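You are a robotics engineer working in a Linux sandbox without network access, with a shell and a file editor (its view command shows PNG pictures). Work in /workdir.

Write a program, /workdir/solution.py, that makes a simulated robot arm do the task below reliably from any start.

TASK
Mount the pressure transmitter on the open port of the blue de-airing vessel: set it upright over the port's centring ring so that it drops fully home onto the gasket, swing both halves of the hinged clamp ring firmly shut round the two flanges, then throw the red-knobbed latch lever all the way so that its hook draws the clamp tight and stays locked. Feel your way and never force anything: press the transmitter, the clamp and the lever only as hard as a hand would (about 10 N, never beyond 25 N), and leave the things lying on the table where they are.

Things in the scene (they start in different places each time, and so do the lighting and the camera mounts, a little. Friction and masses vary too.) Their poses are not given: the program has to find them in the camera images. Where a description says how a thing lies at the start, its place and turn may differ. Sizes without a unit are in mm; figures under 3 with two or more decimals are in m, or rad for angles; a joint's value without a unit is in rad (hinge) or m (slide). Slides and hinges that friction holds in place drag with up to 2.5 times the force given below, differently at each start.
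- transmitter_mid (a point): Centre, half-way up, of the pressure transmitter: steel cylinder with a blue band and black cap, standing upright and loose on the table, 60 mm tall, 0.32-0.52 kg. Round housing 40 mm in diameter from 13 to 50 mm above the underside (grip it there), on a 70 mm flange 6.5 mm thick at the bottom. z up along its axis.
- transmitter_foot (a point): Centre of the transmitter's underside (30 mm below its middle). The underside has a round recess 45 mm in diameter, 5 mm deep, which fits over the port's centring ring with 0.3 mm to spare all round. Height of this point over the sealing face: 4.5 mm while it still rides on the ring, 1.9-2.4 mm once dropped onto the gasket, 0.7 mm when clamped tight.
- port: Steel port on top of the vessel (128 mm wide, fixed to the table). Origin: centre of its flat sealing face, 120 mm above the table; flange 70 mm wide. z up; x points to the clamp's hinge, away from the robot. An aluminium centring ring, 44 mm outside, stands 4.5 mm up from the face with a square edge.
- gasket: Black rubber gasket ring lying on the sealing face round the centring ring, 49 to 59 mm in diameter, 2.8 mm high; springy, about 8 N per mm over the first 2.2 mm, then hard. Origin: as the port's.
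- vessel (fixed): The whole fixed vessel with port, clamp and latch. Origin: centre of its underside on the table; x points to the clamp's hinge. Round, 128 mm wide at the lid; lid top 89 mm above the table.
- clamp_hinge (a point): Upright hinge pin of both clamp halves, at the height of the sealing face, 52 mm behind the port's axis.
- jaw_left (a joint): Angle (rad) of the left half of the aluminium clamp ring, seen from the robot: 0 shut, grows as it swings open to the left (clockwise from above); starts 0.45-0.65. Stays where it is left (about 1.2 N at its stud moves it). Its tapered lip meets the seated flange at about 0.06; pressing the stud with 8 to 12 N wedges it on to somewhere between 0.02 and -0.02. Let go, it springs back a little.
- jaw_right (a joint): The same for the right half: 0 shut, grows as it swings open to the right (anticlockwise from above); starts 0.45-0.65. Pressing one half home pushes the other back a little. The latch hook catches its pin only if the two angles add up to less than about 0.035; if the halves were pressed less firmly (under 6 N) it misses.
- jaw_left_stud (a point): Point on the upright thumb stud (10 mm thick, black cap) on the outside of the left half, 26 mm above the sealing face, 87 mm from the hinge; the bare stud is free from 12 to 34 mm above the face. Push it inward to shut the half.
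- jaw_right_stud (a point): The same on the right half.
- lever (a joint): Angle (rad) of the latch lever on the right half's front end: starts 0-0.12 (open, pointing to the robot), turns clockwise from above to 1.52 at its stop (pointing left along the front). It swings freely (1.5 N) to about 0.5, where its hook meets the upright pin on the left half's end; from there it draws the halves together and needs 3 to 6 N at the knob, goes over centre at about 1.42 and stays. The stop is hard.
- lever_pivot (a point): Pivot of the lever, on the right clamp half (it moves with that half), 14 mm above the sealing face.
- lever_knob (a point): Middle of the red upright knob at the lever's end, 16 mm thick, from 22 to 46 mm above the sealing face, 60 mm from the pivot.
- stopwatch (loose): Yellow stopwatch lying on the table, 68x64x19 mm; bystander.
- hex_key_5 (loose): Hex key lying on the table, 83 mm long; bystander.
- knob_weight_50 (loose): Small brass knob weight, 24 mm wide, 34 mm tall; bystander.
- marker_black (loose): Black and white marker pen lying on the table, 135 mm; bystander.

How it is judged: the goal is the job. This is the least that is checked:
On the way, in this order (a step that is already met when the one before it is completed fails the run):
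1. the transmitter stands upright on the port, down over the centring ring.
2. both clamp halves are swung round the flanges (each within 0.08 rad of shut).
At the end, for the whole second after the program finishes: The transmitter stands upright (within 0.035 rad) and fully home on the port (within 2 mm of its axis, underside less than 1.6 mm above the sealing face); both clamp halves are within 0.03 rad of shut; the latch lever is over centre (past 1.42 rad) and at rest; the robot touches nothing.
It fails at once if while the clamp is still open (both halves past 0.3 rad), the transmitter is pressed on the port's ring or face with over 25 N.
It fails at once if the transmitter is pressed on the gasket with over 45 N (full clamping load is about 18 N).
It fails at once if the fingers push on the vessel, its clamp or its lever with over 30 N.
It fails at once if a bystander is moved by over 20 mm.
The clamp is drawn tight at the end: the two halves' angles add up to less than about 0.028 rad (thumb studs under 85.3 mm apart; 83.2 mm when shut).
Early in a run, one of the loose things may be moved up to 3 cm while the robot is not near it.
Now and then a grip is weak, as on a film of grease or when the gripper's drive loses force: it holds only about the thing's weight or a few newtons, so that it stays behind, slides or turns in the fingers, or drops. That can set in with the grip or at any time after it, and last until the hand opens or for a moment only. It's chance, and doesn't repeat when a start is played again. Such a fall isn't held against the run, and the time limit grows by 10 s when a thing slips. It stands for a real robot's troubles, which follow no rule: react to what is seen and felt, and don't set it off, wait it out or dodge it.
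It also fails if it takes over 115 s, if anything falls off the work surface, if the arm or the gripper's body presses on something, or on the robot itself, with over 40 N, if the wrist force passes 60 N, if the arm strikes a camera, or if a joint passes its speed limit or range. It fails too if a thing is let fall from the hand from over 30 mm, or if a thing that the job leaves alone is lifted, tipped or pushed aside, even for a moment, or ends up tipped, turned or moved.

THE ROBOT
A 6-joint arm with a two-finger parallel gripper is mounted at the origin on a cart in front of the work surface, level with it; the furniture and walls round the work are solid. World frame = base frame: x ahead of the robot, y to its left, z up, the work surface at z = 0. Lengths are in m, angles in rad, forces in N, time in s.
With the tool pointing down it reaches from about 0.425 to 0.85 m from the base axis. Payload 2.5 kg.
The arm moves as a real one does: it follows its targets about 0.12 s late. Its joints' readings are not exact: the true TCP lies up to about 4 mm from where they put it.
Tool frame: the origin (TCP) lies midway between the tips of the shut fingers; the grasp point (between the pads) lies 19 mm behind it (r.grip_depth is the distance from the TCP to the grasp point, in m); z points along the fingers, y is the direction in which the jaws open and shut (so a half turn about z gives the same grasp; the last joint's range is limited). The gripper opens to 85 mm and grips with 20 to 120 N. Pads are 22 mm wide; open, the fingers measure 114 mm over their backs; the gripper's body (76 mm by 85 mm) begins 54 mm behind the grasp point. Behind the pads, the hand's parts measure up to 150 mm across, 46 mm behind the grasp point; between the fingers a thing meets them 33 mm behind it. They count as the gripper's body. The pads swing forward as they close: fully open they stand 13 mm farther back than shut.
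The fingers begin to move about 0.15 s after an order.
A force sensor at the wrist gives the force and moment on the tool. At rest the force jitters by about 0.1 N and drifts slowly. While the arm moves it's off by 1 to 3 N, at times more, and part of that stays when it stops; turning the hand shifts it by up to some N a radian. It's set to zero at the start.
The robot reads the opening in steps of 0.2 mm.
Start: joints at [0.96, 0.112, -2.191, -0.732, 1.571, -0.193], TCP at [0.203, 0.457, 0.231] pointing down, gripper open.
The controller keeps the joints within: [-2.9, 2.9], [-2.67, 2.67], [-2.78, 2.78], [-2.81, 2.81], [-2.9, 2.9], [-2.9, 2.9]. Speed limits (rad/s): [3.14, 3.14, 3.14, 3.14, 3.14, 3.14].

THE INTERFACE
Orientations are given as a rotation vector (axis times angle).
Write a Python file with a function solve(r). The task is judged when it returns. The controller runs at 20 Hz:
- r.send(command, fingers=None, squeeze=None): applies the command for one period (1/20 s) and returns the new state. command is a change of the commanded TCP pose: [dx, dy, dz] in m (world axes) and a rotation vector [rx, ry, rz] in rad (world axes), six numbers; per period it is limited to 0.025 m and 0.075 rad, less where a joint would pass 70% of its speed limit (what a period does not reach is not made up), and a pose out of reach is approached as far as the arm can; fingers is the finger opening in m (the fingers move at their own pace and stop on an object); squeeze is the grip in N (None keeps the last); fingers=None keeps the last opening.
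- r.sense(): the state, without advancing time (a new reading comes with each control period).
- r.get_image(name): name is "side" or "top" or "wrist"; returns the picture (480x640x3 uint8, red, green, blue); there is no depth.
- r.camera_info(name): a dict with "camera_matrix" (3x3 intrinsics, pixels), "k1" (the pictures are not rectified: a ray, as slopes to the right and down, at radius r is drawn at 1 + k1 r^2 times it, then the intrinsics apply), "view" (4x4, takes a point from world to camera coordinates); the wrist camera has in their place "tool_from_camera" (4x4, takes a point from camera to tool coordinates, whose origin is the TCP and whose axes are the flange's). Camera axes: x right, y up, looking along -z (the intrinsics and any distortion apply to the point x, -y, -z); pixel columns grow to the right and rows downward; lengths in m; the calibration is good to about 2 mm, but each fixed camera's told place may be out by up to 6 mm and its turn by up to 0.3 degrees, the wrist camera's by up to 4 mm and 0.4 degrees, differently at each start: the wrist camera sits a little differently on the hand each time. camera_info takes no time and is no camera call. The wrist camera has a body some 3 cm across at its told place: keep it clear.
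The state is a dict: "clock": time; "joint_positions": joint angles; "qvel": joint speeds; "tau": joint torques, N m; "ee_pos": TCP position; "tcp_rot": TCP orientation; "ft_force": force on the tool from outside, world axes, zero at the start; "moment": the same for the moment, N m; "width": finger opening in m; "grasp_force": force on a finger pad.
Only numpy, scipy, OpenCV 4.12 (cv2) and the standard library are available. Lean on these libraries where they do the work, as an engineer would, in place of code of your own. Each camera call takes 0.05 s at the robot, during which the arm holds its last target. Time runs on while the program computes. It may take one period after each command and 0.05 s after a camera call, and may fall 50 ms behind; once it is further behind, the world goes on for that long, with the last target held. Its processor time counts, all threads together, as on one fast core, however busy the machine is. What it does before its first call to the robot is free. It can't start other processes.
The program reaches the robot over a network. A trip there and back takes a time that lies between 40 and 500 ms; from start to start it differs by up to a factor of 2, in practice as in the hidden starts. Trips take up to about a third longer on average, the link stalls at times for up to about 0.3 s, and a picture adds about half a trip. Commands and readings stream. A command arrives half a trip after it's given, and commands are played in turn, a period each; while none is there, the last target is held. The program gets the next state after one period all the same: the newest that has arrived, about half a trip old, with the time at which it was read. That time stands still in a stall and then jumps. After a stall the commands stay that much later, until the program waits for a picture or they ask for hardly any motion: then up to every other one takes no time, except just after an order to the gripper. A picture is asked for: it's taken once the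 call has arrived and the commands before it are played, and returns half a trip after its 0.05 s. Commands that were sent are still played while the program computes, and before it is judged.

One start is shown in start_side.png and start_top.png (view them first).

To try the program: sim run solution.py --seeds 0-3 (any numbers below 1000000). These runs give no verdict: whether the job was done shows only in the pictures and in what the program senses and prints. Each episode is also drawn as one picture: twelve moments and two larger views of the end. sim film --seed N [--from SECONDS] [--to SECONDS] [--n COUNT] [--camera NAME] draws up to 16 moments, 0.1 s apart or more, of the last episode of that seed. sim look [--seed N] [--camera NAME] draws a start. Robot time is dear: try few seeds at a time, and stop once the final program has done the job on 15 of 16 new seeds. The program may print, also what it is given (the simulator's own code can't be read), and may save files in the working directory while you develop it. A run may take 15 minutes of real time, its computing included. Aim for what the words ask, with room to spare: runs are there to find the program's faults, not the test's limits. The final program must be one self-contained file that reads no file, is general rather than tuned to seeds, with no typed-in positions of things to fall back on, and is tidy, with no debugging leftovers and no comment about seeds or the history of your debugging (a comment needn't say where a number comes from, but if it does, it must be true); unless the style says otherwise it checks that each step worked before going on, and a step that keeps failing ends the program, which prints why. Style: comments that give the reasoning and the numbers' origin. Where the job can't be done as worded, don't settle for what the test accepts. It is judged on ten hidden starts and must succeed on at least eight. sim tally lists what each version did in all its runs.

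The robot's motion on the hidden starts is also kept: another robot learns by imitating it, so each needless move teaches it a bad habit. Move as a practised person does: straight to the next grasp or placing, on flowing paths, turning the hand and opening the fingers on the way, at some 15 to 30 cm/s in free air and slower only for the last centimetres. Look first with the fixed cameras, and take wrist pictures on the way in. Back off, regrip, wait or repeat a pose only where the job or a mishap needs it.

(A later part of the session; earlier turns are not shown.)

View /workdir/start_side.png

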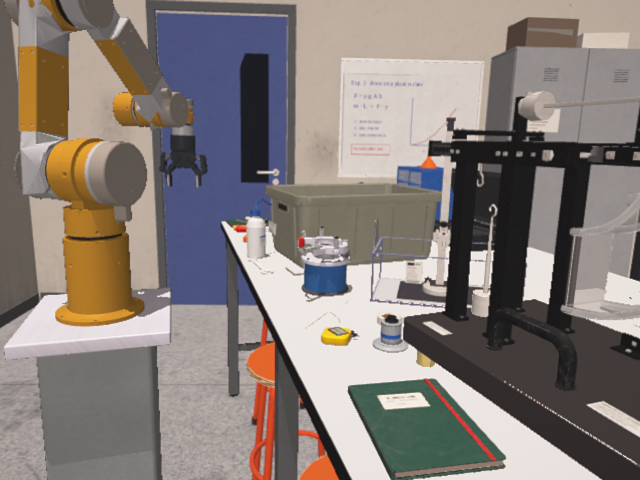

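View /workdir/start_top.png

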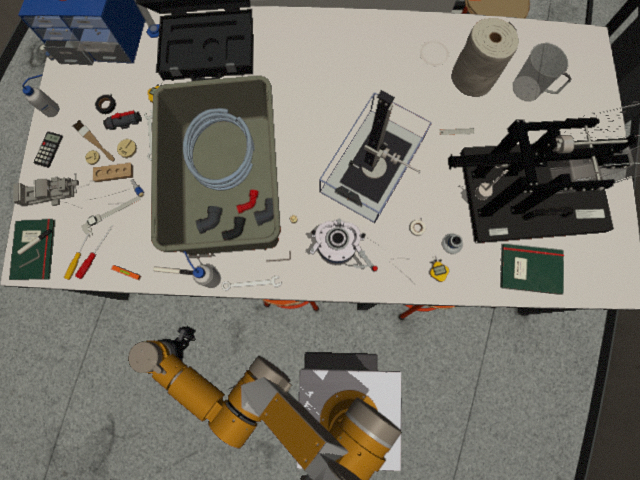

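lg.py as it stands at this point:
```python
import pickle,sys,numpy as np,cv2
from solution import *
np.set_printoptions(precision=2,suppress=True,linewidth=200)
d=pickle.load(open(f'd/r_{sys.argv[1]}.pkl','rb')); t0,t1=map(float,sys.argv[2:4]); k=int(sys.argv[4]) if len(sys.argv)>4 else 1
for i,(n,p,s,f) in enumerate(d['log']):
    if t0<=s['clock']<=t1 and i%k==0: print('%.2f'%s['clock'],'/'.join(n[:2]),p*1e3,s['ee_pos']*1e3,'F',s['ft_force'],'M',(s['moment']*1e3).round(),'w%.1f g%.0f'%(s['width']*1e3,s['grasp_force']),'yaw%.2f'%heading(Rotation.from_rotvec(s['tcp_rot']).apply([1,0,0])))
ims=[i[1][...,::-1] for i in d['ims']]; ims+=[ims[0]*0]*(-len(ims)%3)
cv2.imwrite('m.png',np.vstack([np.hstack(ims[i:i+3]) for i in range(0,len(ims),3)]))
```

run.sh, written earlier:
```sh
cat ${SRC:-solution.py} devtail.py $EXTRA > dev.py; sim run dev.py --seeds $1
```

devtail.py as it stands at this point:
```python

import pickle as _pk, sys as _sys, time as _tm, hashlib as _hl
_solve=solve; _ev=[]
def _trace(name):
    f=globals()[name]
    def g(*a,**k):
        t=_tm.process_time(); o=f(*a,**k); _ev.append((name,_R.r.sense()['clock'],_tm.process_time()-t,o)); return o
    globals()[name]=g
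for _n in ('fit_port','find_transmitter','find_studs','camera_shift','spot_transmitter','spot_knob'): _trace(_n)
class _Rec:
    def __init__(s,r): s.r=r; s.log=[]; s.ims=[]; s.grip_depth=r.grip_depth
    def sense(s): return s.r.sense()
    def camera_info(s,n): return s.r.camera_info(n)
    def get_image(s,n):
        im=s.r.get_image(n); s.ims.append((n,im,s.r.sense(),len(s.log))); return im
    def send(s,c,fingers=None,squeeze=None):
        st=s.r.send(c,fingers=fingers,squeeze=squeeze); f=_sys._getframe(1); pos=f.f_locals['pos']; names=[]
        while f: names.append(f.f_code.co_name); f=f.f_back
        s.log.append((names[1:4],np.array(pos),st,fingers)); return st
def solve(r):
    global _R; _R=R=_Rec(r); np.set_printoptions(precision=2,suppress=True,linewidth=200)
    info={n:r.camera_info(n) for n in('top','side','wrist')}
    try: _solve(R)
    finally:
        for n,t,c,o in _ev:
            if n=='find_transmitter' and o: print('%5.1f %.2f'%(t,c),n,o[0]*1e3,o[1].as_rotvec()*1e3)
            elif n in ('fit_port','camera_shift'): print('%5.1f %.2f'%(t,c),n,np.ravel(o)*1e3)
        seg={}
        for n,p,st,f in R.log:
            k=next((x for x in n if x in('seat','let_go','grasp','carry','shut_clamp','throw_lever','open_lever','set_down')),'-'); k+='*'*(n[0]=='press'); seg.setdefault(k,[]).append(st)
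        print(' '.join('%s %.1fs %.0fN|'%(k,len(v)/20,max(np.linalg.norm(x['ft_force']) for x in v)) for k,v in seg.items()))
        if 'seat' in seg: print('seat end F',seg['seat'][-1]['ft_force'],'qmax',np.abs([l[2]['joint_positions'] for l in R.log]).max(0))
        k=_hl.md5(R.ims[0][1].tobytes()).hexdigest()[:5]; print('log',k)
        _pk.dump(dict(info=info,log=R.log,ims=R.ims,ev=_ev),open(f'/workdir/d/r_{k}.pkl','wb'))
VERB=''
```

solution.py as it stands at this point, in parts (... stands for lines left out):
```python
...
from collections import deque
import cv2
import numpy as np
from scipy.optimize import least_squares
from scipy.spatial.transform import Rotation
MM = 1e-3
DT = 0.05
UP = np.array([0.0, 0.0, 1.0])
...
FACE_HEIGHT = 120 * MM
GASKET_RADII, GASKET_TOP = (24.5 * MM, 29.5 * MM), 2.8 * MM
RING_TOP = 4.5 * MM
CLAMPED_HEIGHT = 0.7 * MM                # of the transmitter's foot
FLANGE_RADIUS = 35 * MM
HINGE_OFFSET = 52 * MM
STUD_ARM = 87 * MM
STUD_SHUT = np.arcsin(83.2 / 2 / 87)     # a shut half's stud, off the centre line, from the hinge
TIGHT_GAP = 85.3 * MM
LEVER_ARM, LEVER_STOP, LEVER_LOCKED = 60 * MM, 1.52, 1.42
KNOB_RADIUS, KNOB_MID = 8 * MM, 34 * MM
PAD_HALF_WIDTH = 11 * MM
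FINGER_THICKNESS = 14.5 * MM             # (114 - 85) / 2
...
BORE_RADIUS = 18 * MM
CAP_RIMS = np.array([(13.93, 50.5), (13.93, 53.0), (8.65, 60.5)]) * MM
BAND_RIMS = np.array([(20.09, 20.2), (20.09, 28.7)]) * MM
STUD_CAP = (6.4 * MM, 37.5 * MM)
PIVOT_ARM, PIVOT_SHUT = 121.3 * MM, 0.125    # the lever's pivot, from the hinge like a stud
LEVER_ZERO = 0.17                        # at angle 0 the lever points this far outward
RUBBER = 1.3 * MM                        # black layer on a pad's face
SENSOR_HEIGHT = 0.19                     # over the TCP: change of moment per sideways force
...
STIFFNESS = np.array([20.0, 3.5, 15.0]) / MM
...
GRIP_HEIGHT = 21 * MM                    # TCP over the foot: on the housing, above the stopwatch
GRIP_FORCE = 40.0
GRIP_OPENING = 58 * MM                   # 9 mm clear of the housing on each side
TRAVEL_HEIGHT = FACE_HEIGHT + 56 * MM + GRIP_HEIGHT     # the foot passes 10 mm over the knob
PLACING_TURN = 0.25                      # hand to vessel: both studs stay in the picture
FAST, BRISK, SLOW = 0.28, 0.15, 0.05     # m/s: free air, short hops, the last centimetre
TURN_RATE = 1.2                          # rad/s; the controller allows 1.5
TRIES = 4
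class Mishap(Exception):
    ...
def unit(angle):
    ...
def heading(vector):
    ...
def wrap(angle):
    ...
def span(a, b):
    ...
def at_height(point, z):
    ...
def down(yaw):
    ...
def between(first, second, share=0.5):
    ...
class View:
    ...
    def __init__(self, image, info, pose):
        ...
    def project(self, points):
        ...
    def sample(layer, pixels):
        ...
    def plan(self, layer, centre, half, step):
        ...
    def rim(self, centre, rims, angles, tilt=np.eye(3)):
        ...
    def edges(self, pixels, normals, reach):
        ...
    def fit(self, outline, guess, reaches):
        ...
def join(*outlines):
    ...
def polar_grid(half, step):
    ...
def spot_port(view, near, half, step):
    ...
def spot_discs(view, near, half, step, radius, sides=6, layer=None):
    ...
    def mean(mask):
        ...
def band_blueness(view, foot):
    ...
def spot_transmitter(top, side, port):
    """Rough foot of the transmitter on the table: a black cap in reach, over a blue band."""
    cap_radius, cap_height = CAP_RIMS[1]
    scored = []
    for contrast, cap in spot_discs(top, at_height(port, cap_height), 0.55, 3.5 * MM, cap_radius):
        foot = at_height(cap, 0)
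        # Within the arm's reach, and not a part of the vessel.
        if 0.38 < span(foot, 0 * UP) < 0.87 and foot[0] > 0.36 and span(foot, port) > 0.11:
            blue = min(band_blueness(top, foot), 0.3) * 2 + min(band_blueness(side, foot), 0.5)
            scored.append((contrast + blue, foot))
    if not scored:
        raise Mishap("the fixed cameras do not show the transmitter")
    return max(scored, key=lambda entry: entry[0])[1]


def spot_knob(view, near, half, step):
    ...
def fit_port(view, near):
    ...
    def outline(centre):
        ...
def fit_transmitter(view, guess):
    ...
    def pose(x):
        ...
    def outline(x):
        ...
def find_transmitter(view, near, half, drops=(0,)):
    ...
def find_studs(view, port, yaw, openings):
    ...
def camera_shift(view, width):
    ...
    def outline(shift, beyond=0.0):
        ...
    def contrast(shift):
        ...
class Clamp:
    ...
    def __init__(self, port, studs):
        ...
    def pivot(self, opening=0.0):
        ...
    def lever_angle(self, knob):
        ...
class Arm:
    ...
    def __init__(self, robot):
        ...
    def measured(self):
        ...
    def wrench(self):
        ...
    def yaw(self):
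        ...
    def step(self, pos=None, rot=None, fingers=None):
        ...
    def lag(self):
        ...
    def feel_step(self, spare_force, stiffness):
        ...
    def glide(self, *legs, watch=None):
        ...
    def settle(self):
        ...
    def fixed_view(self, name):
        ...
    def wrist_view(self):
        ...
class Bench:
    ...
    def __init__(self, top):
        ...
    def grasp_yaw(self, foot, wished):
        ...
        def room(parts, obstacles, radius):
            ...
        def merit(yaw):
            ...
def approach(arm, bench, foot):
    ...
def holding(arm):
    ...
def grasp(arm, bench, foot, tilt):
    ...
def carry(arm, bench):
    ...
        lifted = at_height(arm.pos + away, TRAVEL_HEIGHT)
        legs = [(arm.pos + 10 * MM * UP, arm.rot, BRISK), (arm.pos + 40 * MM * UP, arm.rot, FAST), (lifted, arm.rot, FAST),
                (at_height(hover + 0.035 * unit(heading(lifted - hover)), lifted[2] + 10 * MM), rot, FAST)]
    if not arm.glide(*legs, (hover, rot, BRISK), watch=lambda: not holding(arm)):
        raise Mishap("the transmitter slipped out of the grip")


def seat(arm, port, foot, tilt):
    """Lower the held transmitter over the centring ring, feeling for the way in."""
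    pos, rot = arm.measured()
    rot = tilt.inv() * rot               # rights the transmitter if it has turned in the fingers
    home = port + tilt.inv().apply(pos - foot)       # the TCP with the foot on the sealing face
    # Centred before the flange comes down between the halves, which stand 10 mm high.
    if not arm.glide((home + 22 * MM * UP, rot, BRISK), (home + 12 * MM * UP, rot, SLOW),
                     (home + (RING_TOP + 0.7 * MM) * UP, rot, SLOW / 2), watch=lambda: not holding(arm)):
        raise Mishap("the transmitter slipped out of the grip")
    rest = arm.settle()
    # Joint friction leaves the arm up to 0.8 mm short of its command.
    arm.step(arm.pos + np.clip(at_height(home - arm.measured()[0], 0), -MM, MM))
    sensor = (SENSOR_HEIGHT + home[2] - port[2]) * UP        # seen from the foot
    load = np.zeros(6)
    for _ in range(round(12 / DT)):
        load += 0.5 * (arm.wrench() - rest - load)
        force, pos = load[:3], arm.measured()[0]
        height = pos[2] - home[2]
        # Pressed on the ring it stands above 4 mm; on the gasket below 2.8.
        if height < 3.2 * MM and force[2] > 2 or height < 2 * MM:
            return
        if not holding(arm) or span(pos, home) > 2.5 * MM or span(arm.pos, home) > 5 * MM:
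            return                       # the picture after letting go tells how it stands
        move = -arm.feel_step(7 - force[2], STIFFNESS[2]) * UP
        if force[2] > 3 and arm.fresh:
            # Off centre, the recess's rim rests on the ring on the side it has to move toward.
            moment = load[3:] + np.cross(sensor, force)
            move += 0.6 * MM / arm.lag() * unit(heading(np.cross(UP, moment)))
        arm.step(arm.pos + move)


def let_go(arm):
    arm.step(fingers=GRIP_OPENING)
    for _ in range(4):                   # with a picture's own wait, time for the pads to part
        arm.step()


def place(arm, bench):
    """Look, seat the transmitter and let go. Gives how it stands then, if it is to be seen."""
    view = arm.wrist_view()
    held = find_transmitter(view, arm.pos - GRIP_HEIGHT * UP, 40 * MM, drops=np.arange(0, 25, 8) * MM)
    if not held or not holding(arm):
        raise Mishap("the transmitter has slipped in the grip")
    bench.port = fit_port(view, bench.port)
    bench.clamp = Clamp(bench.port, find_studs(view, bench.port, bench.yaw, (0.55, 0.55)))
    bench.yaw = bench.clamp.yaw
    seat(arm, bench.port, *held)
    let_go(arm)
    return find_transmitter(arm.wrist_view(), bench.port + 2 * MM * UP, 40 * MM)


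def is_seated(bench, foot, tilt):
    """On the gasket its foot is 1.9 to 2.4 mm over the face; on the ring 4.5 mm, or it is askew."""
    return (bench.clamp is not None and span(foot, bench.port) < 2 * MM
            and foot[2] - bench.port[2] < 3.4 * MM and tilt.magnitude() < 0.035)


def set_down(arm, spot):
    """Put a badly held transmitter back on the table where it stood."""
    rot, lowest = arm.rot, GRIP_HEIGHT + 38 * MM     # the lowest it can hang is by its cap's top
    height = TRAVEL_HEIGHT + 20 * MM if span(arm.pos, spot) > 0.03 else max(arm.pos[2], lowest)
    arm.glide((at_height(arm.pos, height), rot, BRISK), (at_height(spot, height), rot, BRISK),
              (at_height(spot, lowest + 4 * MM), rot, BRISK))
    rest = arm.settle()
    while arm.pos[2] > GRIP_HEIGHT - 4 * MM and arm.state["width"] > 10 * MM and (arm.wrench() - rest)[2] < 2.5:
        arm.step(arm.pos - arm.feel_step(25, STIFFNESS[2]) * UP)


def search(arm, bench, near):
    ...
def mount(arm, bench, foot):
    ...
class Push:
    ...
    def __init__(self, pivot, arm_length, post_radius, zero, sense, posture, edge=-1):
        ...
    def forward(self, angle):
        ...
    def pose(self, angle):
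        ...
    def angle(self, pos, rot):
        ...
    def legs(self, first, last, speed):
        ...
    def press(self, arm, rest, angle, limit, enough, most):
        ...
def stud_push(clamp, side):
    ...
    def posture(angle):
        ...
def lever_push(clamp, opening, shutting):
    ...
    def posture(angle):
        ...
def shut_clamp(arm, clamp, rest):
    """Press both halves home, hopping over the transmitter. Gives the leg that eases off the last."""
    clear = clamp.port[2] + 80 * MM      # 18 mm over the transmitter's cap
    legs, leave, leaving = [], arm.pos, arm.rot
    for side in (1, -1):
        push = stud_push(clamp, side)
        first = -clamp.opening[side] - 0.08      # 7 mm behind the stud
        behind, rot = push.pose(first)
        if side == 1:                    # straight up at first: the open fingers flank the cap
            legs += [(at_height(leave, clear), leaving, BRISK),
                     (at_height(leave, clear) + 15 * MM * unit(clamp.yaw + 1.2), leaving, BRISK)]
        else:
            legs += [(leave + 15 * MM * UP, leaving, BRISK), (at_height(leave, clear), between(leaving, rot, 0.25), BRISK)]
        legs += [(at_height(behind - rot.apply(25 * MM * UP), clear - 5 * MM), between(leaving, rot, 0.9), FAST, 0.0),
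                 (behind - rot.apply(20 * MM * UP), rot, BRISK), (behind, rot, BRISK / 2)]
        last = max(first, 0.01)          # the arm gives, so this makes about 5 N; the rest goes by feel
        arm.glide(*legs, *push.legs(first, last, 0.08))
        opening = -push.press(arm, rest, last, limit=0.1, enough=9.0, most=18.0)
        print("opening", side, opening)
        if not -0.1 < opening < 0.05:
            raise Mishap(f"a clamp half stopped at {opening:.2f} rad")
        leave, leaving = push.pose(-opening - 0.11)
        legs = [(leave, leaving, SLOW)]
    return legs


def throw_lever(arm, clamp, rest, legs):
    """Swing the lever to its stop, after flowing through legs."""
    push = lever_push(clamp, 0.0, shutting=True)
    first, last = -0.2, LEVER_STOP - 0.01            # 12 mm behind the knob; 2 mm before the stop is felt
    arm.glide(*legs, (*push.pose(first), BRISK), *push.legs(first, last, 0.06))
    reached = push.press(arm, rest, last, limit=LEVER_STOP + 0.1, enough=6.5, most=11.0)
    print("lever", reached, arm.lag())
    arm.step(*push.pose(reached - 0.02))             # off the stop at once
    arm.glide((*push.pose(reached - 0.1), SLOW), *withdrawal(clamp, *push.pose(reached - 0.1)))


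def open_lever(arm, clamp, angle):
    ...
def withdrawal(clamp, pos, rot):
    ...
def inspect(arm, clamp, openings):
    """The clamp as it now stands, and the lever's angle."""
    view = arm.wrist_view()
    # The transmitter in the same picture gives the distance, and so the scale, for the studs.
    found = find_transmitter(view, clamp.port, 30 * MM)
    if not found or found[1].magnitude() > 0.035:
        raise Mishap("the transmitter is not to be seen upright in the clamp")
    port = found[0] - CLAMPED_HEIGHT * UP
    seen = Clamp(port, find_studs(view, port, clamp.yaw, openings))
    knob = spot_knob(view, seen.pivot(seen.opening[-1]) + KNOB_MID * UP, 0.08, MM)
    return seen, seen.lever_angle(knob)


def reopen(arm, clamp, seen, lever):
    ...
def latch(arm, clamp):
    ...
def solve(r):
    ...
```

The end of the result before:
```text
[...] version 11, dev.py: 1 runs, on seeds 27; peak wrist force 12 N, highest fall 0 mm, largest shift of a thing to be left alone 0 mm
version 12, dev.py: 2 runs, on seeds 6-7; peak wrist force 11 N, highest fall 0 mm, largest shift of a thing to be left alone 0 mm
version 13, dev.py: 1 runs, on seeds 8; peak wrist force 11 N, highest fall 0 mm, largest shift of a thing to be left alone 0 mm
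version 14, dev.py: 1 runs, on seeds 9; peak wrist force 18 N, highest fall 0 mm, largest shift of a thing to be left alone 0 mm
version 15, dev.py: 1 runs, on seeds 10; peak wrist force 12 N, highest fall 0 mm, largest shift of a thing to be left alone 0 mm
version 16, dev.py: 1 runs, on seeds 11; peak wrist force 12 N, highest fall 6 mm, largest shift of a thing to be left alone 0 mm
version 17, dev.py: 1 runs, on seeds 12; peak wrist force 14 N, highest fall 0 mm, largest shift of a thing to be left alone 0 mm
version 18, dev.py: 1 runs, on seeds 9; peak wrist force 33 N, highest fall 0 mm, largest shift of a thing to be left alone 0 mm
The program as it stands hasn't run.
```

```bash
cd /workdir && python3 lg.py d3179 13.5 17.1 1 | cut -c1-170; cat > base.py <<'E'
import pickle,glob,os,numpy as np
np.set_printoptions(precision=2,suppress=True,linewidth=200)
for f in sorted(glob.glob('d/r_*.pkl'),key=os.path.getmtime)[-22:]:
    d=pickle.load(open(f,'rb')); L=d['log']
    idx=[i for i,l in enumerate(L) if l[0][:2]==['settle','seat'] or (l[0][0]=='settle' and 'seat' in l[0])]
    if not idx: continue
    g=[i for i,l in enumerate(L) if l[0][0]=='glide' and l[0][1]=='seat']
    # first seat only
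    e=idx[0]
    while e+1 in idx: e+=1
    s0=g[0]
    pic=[im for im in d['ims'] if im[3]==s0][0][2]
    rest=np.mean([L[i][2]['ft_force'] for i in range(e-2,e+1)],0)
    first=np.mean([L[i][2]['ft_force'] for i in range(s0,s0+4)],0)
    fe=[i for i in range(e+1,len(L)) if L[i][0][0]=='seat']
    k=fe[0]
    while k+1 in fe: k+=1
    F=np.array([L[i][2]['ft_force'] for i in range(e+1,k+12)])-rest
    print(f[4:9],'rest-pic',rest-pic['ft_force'],'rest-first',rest-first,'dur %.1f'%((k-e)/20),'maxlat %.1f maxz %.1f'%(np.linalg.norm(F[:,:2],axis=1).max(),F[:,2].max()),'g',round(pic['grasp_force']),round(L[e][2]['grasp_force']))
E
python3 base.py
```

```text
13.52 glide/carry [533.64 -80.67 181.15] [ 514.45 -127.    202.63] F [ 1.    1.06 -1.57] M [ 76. -84.  -8.] w38.6 g41 yaw0.35
13.59 glide/carry [533.71 -80.48 181.  ] [ 519.37 -112.52  200.25] F [ 0.07  1.1  -3.49] M [ 72. -20.   1.] w38.6 g41 yaw0.35
13.62 wrist_view/place [533.71 -80.48 181.  ] [ 521.1  -107.23  198.18] F [ 0.27  1.27 -3.25] M [74.  2.  2.] w38.6 g41 yaw0.35
13.62 wrist_view/place [533.71 -80.48 181.  ] [ 521.1  -107.23  198.18] F [ 0.27  1.27 -3.25] M [74.  2.  2.] w38.6 g41 yaw0.35
13.72 wrist_view/place [533.71 -80.48 181.  ] [526.81 -95.07 191.43] F [ 0.44 -0.11 -3.17] M [ 25. -44.   5.] w38.6 g41 yaw0.35
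13.77 wrist_view/place [533.71 -80.48 181.  ] [528.69 -90.96 188.26] F [ 0.74  0.42 -3.5 ] M [ 21. -42.   7.] w38.6 g41 yaw0.35
13.82 wrist_view/place [533.71 -80.48 181.  ] [530.32 -86.06 183.93] F [ 0.23  0.4  -4.2 ] M [ 64. -15.  -2.] w38.6 g41 yaw0.35
14.45 glide/seat [533.96 -80.41 180.92] [533.76 -80.71 180.86] F [-0.13 -0.58 -3.4 ] M [-9. 13. 13.] w38.4 g46 yaw0.35
14.50 glide/seat [535.06 -80.06 180.56] [533.8  -80.67 180.88] F [-0.06 -0.62 -3.54] M [-17.   3.  13.] w38.4 g46 yaw0.35
14.57 glide/seat [537.63 -79.26 179.73] [533.81 -80.64 180.77] F [-0.01 -0.44 -3.55] M [-17.  17.  20.] w38.4 g46 yaw0.35
14.62 glide/seat [541.91 -77.93 178.35] [533.81 -80.61 180.72] F [-0.07 -0.42 -3.52] M [-9. 17.  8.] w38.4 g46 yaw0.35
14.68 glide/seat [547.64 -76.13 176.5 ] [533.84 -80.61 180.73] F [-0.13 -0.49 -3.44] M [-20.  16.  12.] w38.4 g46 yaw0.35
14.71 glide/seat [554.23 -74.08 174.36] [533.85 -80.61 180.73] F [-0.01 -0.52 -3.38] M [-14.  25.   6.] w38.4 g46 yaw0.35
14.76 glide/seat [560.87 -72.01 172.14] [533.98 -80.58 180.73] F [-0.37 -0.58 -3.41] M [-19.  38.   0.] w38.4 g46 yaw0.35
14.82 glide/seat [566.75 -70.17 169.89] [534.72 -80.39 180.6 ] F [-0.85 -0.72 -2.85] M [-30.  77.  28.] w38.4 g46 yaw0.35
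14.87 glide/seat [571.29 -68.75 167.58] [536.47 -79.92 180.23] F [-0.83 -0.56 -2.57] M [-36. 101.  21.] w38.4 g46 yaw0.35
14.91 glide/seat [574.15 -67.86 165.2 ] [538.95 -79.21 179.63] F [-0.   -0.16 -2.81] M [-4. 15.  7.] w38.4 g46 yaw0.35
14.97 glide/seat [575.51 -67.43 162.8 ] [543.13 -78.08 178.37] F [-0.96 -0.28 -3.22] M [-58. 144.   5.] w38.4 g46 yaw0.35
15.02 glide/seat [575.92 -67.31 160.49] [548.5  -76.54 176.94] F [ 0.37  0.53 -2.88] M [-34.  67.   5.] w38.4 g46 yaw0.35
15.07 glide/seat [575.96 -67.29 158.41] [554.76 -74.71 175.1 ] F [-0.3   1.12 -3.92] M [-14.  -1.   5.] w38.4 g46 yaw0.35
15.12 glide/seat [575.96 -67.29 156.64] [560.97 -72.74 172.77] F [-0.01  0.29 -3.2 ] M [-23. -11.   9.] w38.4 g46 yaw0.35
15.15 glide/seat [575.96 -67.29 155.14] [564.79 -71.45 171.08] F [ 1.1  -0.26 -2.57] M [ -4. -46.  21.] w38.4 g46 yaw0.35
15.20 glide/seat [575.96 -67.29 153.84] [569.65 -69.77 168.51] F [ 0.2   0.33 -2.95] M [ 27. -86.   9.] w38.4 g46 yaw0.35
15.28 glide/seat [575.96 -67.29 152.68] [573.59 -67.98 164.06] F [ 0.86  0.01 -4.  ] M [ 16. -70.  -5.] w38.4 g46 yaw0.35
15.31 glide/seat [575.96 -67.29 151.74] [574.4  -67.51 162.13] F [ 0.44  0.28 -4.26] M [ 18. -54.   1.] w38.4 g46 yaw0.35
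15.31 glide/seat [575.96 -67.29 151.08] [574.4  -67.51 162.13] F [ 0.44  0.28 -4.26] M [ 18. -54.   1.] w38.4 g46 yaw0.35
15.36 glide/seat [575.96 -67.29 150.71] [575.13 -67.27 159.84] F [ 0.34 -0.07 -4.09] M [ -7. -17.  14.] w38.4 g46 yaw0.35
15.47 glide/seat [575.96 -67.29 150.57] [576.52 -67.62 156.92] F [-0.29 -0.71 -3.77] M [-29. -24.  -3.] w38.4 g46 yaw0.35
15.53 glide/seat [575.96 -67.29 150.54] [576.85 -67.68 155.64] F [-0.13 -0.4  -3.27] M [-24. -12.  17.] w38.4 g46 yaw0.35
15.57 settle/seat [575.96 -67.29 150.54] [576.66 -67.59 154.2 ] F [-0.12  0.11 -3.12] M [-15.  17.   6.] w38.4 g46 yaw0.35
15.62 settle/seat [575.96 -67.29 150.54] [576.46 -67.59 153.06] F [-0.44 -0.23 -3.26] M [-27.  14.  10.] w38.4 g46 yaw0.35
15.66 settle/seat [575.96 -67.29 150.54] [576.35 -67.55 152.16] F [-0.29  0.03 -3.17] M [-22.  49.   7.] w38.4 g46 yaw0.35
15.66 settle/seat [575.96 -67.29 150.54] [576.35 -67.55 152.16] F [-0.29  0.03 -3.17] M [-22.  49.   7.] w38.4 g46 yaw0.35
15.71 settle/seat [575.96 -67.29 150.54] [576.29 -67.5  151.35] F [-0.25 -0.15 -3.29] M [-15.  43.  -3.] w38.4 g46 yaw0.35
15.82 settle/seat [575.96 -67.29 150.54] [576.47 -67.5  151.02] F [-2.64  0.66  0.23] M [155. 560.  13.] w38.4 g46 yaw0.35
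15.88 settle/seat [575.96 -67.29 150.54] [576.48 -67.51 150.99] F [-2.68  0.69  0.36] M [183. 592.   9.] w38.4 g46 yaw0.35
15.93 settle/seat [575.96 -67.29 150.54] [576.49 -67.5  150.98] F [-2.77  0.76  0.51] M [184. 598.  12.] w38.4 g46 yaw0.35
15.97 settle/seat [575.96 -67.29 150.54] [576.48 -67.51 150.96] F [-2.93  0.67  0.68] M [194. 619.  12.] w38.4 g46 yaw0.35
16.02 settle/seat [575.96 -67.29 150.54] [576.47 -67.51 150.92] F [-2.96  0.76  0.99] M [163. 611.   2.] w38.4 g46 yaw0.35
16.07 settle/seat [575.96 -67.29 150.54] [576.47 -67.52 150.87] F [-3.1   0.69  1.29] M [170. 627.  18.] w38.4 g46 yaw0.35
16.11 seat/place [575.45 -67.07 150.54] [576.47 -67.51 150.85] F [-3.04  0.75  1.2 ] M [169. 626.  16.] w38.4 g46 yaw0.35
16.16 seat/place [575.45 -67.07 150.48] [576.46 -67.52 150.82] F [-3.22  0.64  1.57] M [167. 643.  20.] w38.4 g46 yaw0.35
16.23 seat/place [575.45 -67.07 150.43] [576.45 -67.53 150.78] F [-3.22  0.65  1.84] M [150. 645.  14.] w38.4 g46 yaw0.35
16.27 seat/place [575.45 -67.07 150.37] [576.44 -67.52 150.75] F [-3.27  0.63  2.08] M [162. 650.  14.] w38.4 g46 yaw0.35
16.27 seat/place [575.45 -67.07 150.32] [576.44 -67.52 150.75] F [-3.27  0.63  2.08] M [162. 650.  14.] w38.4 g46 yaw0.35
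16.32 seat/place [575.45 -67.07 150.32] [576.44 -67.53 150.73] F [-3.32  0.52  2.13] M [160. 647.  13.] w38.4 g46 yaw0.35
16.37 seat/place [575.45 -67.07 150.27] [576.44 -67.52 150.72] F [-3.25  0.63  2.25] M [164. 646.  21.] w38.4 g46 yaw0.35
16.47 seat/place [575.45 -67.07 150.22] [576.29 -67.53 150.64] F [-1.25  0.2   1.91] M [  3. 194.   8.] w38.4 g46 yaw0.35
16.52 seat/place [575.45 -67.07 150.17] [576.25 -67.53 150.63] F [-0.88 -0.05  1.95] M [-31.  73.  -1.] w38.4 g46 yaw0.35
16.57 seat/place [575.45 -67.07 150.12] [576.22 -67.53 150.62] F [-0.46 -0.21  1.71] M [-74. -13.  20.] w38.4 g46 yaw0.35
16.62 seat/place [575.45 -67.07 150.07] [576.21 -67.52 150.61] F [-0.04 -0.36  1.76] M [-88. -82.  12.] w38.4 g46 yaw0.35
16.68 seat/place [575.45 -67.07 150.02] [576.19 -67.53 150.61] F [ 0.15 -0.28  1.64] M [-111. -143.   19.] w38.4 g46 yaw0.35
16.73 seat/place [575.45 -67.07 149.97] [576.18 -67.52 150.6 ] F [ 0.44 -0.51  1.68] M [-139. -198.   21.] w38.4 g46 yaw0.35
16.77 seat/place [575.45 -67.07 149.92] [576.16 -67.52 150.59] F [ 0.7  -0.52  1.77] M [-155. -264.   31.] w38.4 g46 yaw0.35
16.82 seat/place [575.45 -67.07 149.87] [576.14 -67.53 150.58] F [ 0.96 -0.51  1.69] M [-155. -310.   33.] w38.4 g46 yaw0.35
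16.88 seat/place [575.45 -67.07 149.81] [576.14 -67.52 150.58] F [ 1.2  -0.78  1.67] M [-209. -361.   18.] w38.4 g46 yaw0.35
16.92 seat/place [575.45 -67.07 149.76] [576.13 -67.52 150.58] F [ 1.26 -0.9   1.7 ] M [-214. -390.   20.] w38.4 g46 yaw0.35
16.97 seat/place [575.45 -67.07 149.71] [576.12 -67.52 150.58] F [ 1.46 -0.89  1.65] M [-256. -441.   24.] w38.4 g46 yaw0.35
17.01 seat/place [575.45 -67.07 149.66] [576.1  -67.5  150.56] F [ 1.48 -1.19  1.69] M [-295. -426.   12.] w38.4 g46 yaw0.35
17.06 seat/place [575.45 -67.07 149.6 ] [576.1  -67.49 150.47] F [ 1.33 -1.22  2.26] M [-326. -399.   17.] w38.4 g47 yaw0.35
17.09 seat/place [575.45 -67.07 149.55] [576.1  -67.5  150.43] F [ 1.2  -1.31  2.63] M [-328. -407.   20.] w38.4 g47 yaw0.35
02252 rest-pic [0.29 0.07 0.11] rest-first [0.21 0.19 0.04] dur 1.6 maxlat 2.7 maxz 6.8 g 51 51
8ac80 rest-pic [ 0.09  0.19 -0.44] rest-first [ 0.12  0.03 -0.31] dur 3.0 maxlat 1.3 maxz 4.2 g 51 51
fd41c rest-pic [ 0.1   0.33 -0.32] rest-first [ 0.13  0.12 -0.19] dur 3.4 maxlat 3.0 maxz 4.6 g 51 51
07538 rest-pic [-0.15  0.22 -0.26] rest-first [-0.02  0.08 -0.13] dur 3.2 maxlat 3.9 maxz 4.8 g 53 53
bcd8e rest-pic [ 0.15 -0.02  0.12] rest-first [0.17 0.01 0.01] dur 3.4 maxlat 2.7 maxz 3.6 g 51 51
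798fc rest-pic [ 0.11 -0.03  0.34] rest-first [0.05 0.11 0.32] dur 3.2 maxlat 1.7 maxz 4.1 g 41 41
8159b rest-pic [ 0.08 -0.27  0.33] rest-first [ 0.22 -0.36  0.26] dur 3.5 maxlat 1.9 maxz 4.8 g 41 41
0bbc7 rest-pic [ 0.38 -0.26 -0.02] rest-first [ 0.46 -0.2  -0.04] dur 3.5 maxlat 2.5 maxz 4.7 g 41 41
78489 rest-pic [-0.02  0.22 -0.  ] rest-first [-0.04  0.27  0.08] dur 3.7 maxlat 1.7 maxz 4.6 g 41 41
92b39 rest-pic [ 0.23 -0.    0.09] rest-first [-0.14 -0.02  0.1 ] dur 3.9 maxlat 2.7 maxz 4.4 g 41 41
ea7dc rest-pic [ 0.01  0.39 -0.06] rest-first [ 0.05  0.46 -0.15] dur 3.0 maxlat 2.9 maxz 4.3 g 41 41
8d959 rest-pic [ 0.4   0.37 -0.03] rest-first [ 0.41  0.16 -0.04] dur 3.6 maxlat 5.4 maxz 10.3 g 41 41
cc3ef rest-pic [ 0.19 -0.17  0.05] rest-first [ 0.06 -0.39 -0.02] dur 2.9 maxlat 6.8 maxz 10.8 g 41 41
98938 rest-pic [ 0.11 -0.2  -0.28] rest-first [ 0.37 -0.3  -0.23] dur 3.8 maxlat 2.5 maxz 4.6 g 41 41
f974b rest-pic [0.53 0.26 4.05] rest-first [0.27 0.12 3.97] dur 8.0 maxlat 4.2 maxz 5.2 g 41 0
c7630 rest-pic [-0.18  0.05  0.24] rest-first [-0.05  0.1   0.18] dur 2.9 maxlat 2.2 maxz 4.7 g 41 41
d3179 rest-pic [-2.71  0.97  4.51] rest-first [-2.93  1.22  4.49] dur 5.4 maxlat 23.7 maxz 18.1 g 46 46
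```

```bash
cd /workdir && python3 lg.py d3179 4.8 9 2 | cut -c1-170 | awk '{print $1,$2,$(NF-2),$(NF-1)}' | tr '\n' ';'; cat > gf.py <<'E'
import pickle,glob,os,numpy as np
for f in sorted(glob.glob('d/r_*.pkl'),key=os.path.getmtime)[-14:]:
    d=pickle.load(open(f,'rb')); L=d['log']
    for ph in ('carry','place'):
        g=[(l[2]['grasp_force'],l[2]['width']*1e3) for l in L if ph in l[0] and 'let_go' not in l[0] and (ph=='carry' or l[0][:2]==['glide','seat'])]
        g=np.array(g)[-22:]
        if len(g): print(f[4:9],ph,g.min(0).round(1),g.max(0).round(1),end=' | ')
    print()
E
echo; python3 gf.py
```

```text
4.96 glide/grasp w58.0 g0;5.06 glide/grasp w58.0 g0;5.15 glide/grasp w58.0 g0;5.24 glide/grasp w58.0 g0;5.36 glide/grasp w58.0 g0;5.45 glide/grasp w58.0 g0;5.54 glide/grasp w58.0 g0;5.62 glide/grasp w58.0 g0;5.72 glide/grasp w58.0 g0;5.83 glide/grasp w58.0 g0;5.96 glide/grasp w58.0 g0;6.03 glide/grasp w58.0 g0;6.13 grasp/mount w58.0 g0;6.20 grasp/mount w58.0 g0;6.35 grasp/mount w58.0 g0;6.44 grasp/mount w58.0 g0;6.55 grasp/mount w49.8 g0;6.63 grasp/mount w38.6 g40;6.73 glide/carry w38.6 g40;6.81 glide/carry w38.6 g40;6.95 glide/carry w39.3 g18;7.06 glide/carry w39.3 g16;7.12 glide/carry w39.3 g11;7.23 glide/carry w39.2 g11;7.34 glide/carry w29.5 g0;7.42 glide/carry w17.4 g0;7.56 glide/carry w0.0 g0;7.66 glide/carry w0.0 g0;7.76 settle/mount w0.0 g0;7.85 settle/mount w0.0 g0;7.95 settle/mount w0.0 g0;8.05 settle/mount w0.0 g0;8.14 settle/mount w0.0 g0;8.24 let_go/mount w0.0 g0;8.36 let_go/mount w0.0 g0;8.44 let_go/mount w0.0 g0;8.53 glide/search w0.0 g0;8.62 glide/search w3.5 g0;8.75 glide/search w22.0 g0;8.84 glide/search w35.7 g0;8.93 glide/search w48.1 g0;
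bcd8e carry [50.5 38.4] [50.6 38.4] | bcd8e place [50.5 38.4] [50.5 38.4] | 
798fc carry [40.6 38.8] [40.6 38.8] | 798fc place [40.6 38.8] [40.6 38.8] | 
8159b carry [40.8 38.8] [40.9 38.8] | 8159b place [40.8 38.8] [40.8 38.8] | 
0bbc7 carry [40.9 38.6] [41.1 38.6] | 0bbc7 place [41.  38.6] [41.  38.6] | 
78489 carry [40.8 38.8] [40.9 38.8] | 78489 place [40.9 38.8] [40.9 38.8] | 
92b39 carry [40.8 38.6] [40.8 38.6] | 92b39 place [40.8 38.6] [40.8 38.6] | 
ea7dc carry [40.7 38.8] [40.8 38.8] | ea7dc place [40.7 38.8] [40.7 38.8] | 
8d959 carry [40.7 38.8] [40.7 38.8] | 
cc3ef carry [40.9 38.6] [40.9 38.6] | 
98938 carry [40.6 38.6] [40.6 38.6] | 98938 place [40.6 38.6] [40.6 38.6] | 
ec991 carry [40.7 38.8] [40.8 38.8] | 
f974b carry [40.1 38.8] [40.8 38.8] | f974b place [ 0.  38.8] [40.8 50. ] | 
c7630 carry [40.8 38.8] [40.8 38.8] | c7630 place [40.8 38.8] [40.8 38.8] | 
d3179 carry [41.  38.6] [41.1 38.6] | d3179 place [45.8 38.4] [45.9 38.4] |
```

```bash
cd /workdir && cp solution.py sol_v18.py && python3 - <<'E'
s=open('solution.py').read()
a=s.index('def seat(arm, port, foot, tilt):'); b=s.index('def let_go(arm):')
s=s[:a]+'''def grip_gave(arm, grip):
    """A sound grip keeps its force to 0.2 N; after a change the transmitter may sit elsewhere."""
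    return abs(arm.state["grasp_force"] - grip) > 2


def lower(arm, port, foot, tilt, grip):
    """Bring the held transmitter by sight to just above the centring ring.

    Gives the TCP's place for the foot on the sealing face, or None if the grip gives meanwhile."""
    pos, rot = arm.measured()
    rot = tilt.inv() * rot               # rights the transmitter if it has turned in the fingers
    home = port + tilt.inv().apply(pos - foot)
    # Centred before the flange comes down between the halves, which stand 10 mm high.
    legs = ((home + 22 * MM * UP, rot, BRISK), (home + 12 * MM * UP, rot, SLOW),
            (home + (RING_TOP + 0.7 * MM) * UP, rot, SLOW / 2))
    if grip_gave(arm, grip) or not arm.glide(*legs, watch=lambda: grip_gave(arm, grip)):
        return None
    return home


def seat(arm, port, home, free):
    """Feel the way down over the ring; free is the wrench with the transmitter hanging free."""
    rest = arm.settle()
    if (rest - free)[2] > 1.5:           # it touches already, so it hangs lower than it looked
        rest, home = free, at_height(home, arm.measured()[0][2] - RING_TOP)
    # Joint friction leaves the arm up to 0.8 mm short of its command.
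    arm.step(arm.pos + np.clip(at_height(home - arm.measured()[0], 0), -MM, MM))
    sensor = (SENSOR_HEIGHT + home[2] - port[2]) * UP        # seen from the foot
    load = np.zeros(6)
    for _ in range(round(12 / DT)):
        load += 0.5 * (arm.wrench() - rest - load)
        force, pos = load[:3], arm.measured()[0]
        height = pos[2] - home[2]
        # Pressed on the ring it stands above 4 mm; on the gasket below 2.8.
        if height < 3.2 * MM and force[2] > 2 or height < 2 * MM:
            return
        # Sliding on the ring takes under 5 N; more than that is the ring's side, or a jam.
        blocked = np.hypot(*force[:2]) > 6.5 or force[2] > 12
        if blocked or not holding(arm) or span(pos, home) > 2.5 * MM or span(arm.pos, home) > 5 * MM:
            break
        move = -arm.feel_step(7 - force[2], STIFFNESS[2]) * UP
        if force[2] > 3 and arm.fresh:
            # Off centre, the recess's rim rests on the ring on the side it has to move toward.
            moment = load[3:] + np.cross(sensor, force)
            move += 0.6 * MM / arm.lag() * unit(heading(np.cross(UP, moment)))
        arm.step(arm.pos + move)
    arm.step(pos)                        # takes the load off; a picture will tell how it stands


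'''+s[b:]
a=s.index('def place(arm, bench):'); b=s.index('def is_seated(')
s=s[:a]+'''def place(arm, bench):
    """Look, seat the transmitter and let go. Gives how it stands then, if it is to be seen."""
    hover, level = arm.pos, arm.rot
    for _ in range(TRIES):
        grip = arm.state["grasp_force"]
        view = arm.wrist_view()
        held = find_transmitter(view, hover - GRIP_HEIGHT * UP, 40 * MM, drops=np.arange(0, 25, 8) * MM)
        if not held or not holding(arm):
            break
        bench.port = fit_port(view, bench.port)
        bench.clamp = Clamp(bench.port, find_studs(view, bench.port, bench.yaw, (0.55, 0.55)))
        bench.yaw = bench.clamp.yaw
        free = arm.wrench()
        home = lower(arm, bench.port, *held, grip)
        if home is not None:
            seat(arm, bench.port, home, free)
            let_go(arm)
            return find_transmitter(arm.wrist_view(), bench.port + 2 * MM * UP, 40 * MM)
        if not holding(arm):
            break
        if span(arm.pos, hover) > MM:    # back to where the camera sees past it to the port
            arm.glide((at_height(arm.pos, hover[2]), arm.rot, BRISK), (hover, level, BRISK))
    raise Mishap("the transmitter has slipped in the grip")


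'''+s[b:]
s=s.replace('''        print("opening", side, opening)
        if not -0.1 < opening < 0.05:
            raise Mishap(f"a clamp half stopped at {opening:.2f} rad")
        leave, leaving = push.pose(-opening - 0.11)
        legs = [(leave, leaving, SLOW)]
''','''        leave, leaving = push.pose(-opening - 0.11)
        legs = [(leave, leaving, SLOW)]
        if not -0.1 < opening < 0.05:
            arm.glide(*legs, (at_height(leave, clear), leaving, BRISK))
            raise Mishap(f"a clamp half stopped at {opening:.2f} rad")
''')
s=s.replace('''    print("lever", reached, arm.lag())
''','')
s=s.replace('''    if not found or found[1].magnitude() > 0.035:
''','''    if not found or found[1].magnitude() > 0.08:     # from this far, tilt reads to about 0.04 rad
''')
s=s.replace('''        # Within the arm's reach, and not a part of the vessel.
''','''        # Within the arm's reach, ahead of its cart and its own hand, and not a part of the vessel.
''')
open('solution.py','w').write(s)
E
sed -i "s/x in('seat',/x in('seat','lower',/" devtail.py
cat > inj_aim.py <<'E'
_lower=lower
def lower(arm,port,foot,tilt,grip):
    a=float(np.random.default_rng().uniform(0,6.28)); print('inject',unit(a)*1.2); return _lower(arm,port+1.2*MM*unit(a),foot,tilt,grip)
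E
cat > inj_low.py <<'E'
_lower=lower; _n=[0]
def lower(arm,port,foot,tilt,grip):
    _n[0]+=1
    if _n[0]==1:
        t0=arm.state['clock']; global grip_gave; g=grip_gave
        grip_gave=lambda a,_: a.state['clock']>t0+1.0
        try: return _lower(arm,port,foot,tilt,grip)
        finally: grip_gave=g
    return _lower(arm,port-2.7*MM*UP*(_n[0]==2)*0.4,foot,tilt,grip)
E
EXTRA=inj_weak.py bash run.sh 9
```

```text
seed 9: ran (50.67 s, 1.17 s of it while the program computed)
  peaks (forces smoothed over 0.04 s; joint_speed as a share of its limit): {'wrist_N': 10.7, 'joint_speed': 0.39}
  printed:
    seen {1: np.float64(0.12415802560642553), -1: np.float64(0.026474851022503576)} 1.493040694094856
    Studs 94.5 mm apart, lever at 1.49 rad.
    seen {1: np.float64(0.14579048439066933), -1: np.float64(0.1941420844201437)} 0.796579095527393
    seen {1: np.float64(0.1500378353719093), -1: np.float64(0.37603988246445186)} 0.7421743941290861
    seen {1: np.float64(0.1500466412971534), -1: np.float64(0.5665662498735721)} 0.7370231838730286
    seen {1: np.float64(0.1534906553414045), -1: np.float64(0.7476156106527411)} 0.7190795418808218
    Stopped: a thumb stud is not clear in the wrist picture
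      4.8 0.05 camera_shift [ 0.28 -1.69  0.  ]
      4.9 0.10 find_transmitter [ 466.33 -273.82    3.68] [0. 0. 0.]
      9.2 0.08 find_transmitter [532.99 -80.83 154.74] [0. 0. 0.]
      9.2 0.05 fit_port [575.29 -67.24 121.84]
     14.7 0.08 find_transmitter [575.07 -67.05 124.08] [0. 0. 0.]
     26.7 0.08 find_transmitter [576.02 -67.45 124.5 ] [0. 0. 0.]
     31.5 0.07 find_transmitter [575.78 -68.99 125.15] [-32.54   0.94   0.  ]
     35.8 0.07 find_transmitter [575.84 -69.13 125.44] [-37.05  -2.09   0.  ]
     40.1 0.07 find_transmitter [575.65 -69.   125.36] [-35.63  -0.34   0.  ]
     44.5 0.07 find_transmitter [575.9  -69.31 125.72] [-39.05  -3.74   0.  ]
     49.1 0.06 find_transmitter [575.5  -68.48 125.41] [-29.15   0.56   0.  ]
    - 5.5s 4N| grasp 1.8s 3N| carry 1.9s 7N| lower 1.1s 4N| seat 3.4s 4N| let_go 0.2s 2N| shut_clamp 6.0s 4N| throw_lever 4.5s 11N| throw_lever* 0.8s 9N| open_lever 18.6s 5N|
    seat end F [-1.44 -0.61 -0.92] qmax [0.96 0.82 2.45 1.53 2.02 2.56]
    log d3179
seed 9 drawn, picture: /workdir/pics/film_31_9.png
1 run
```

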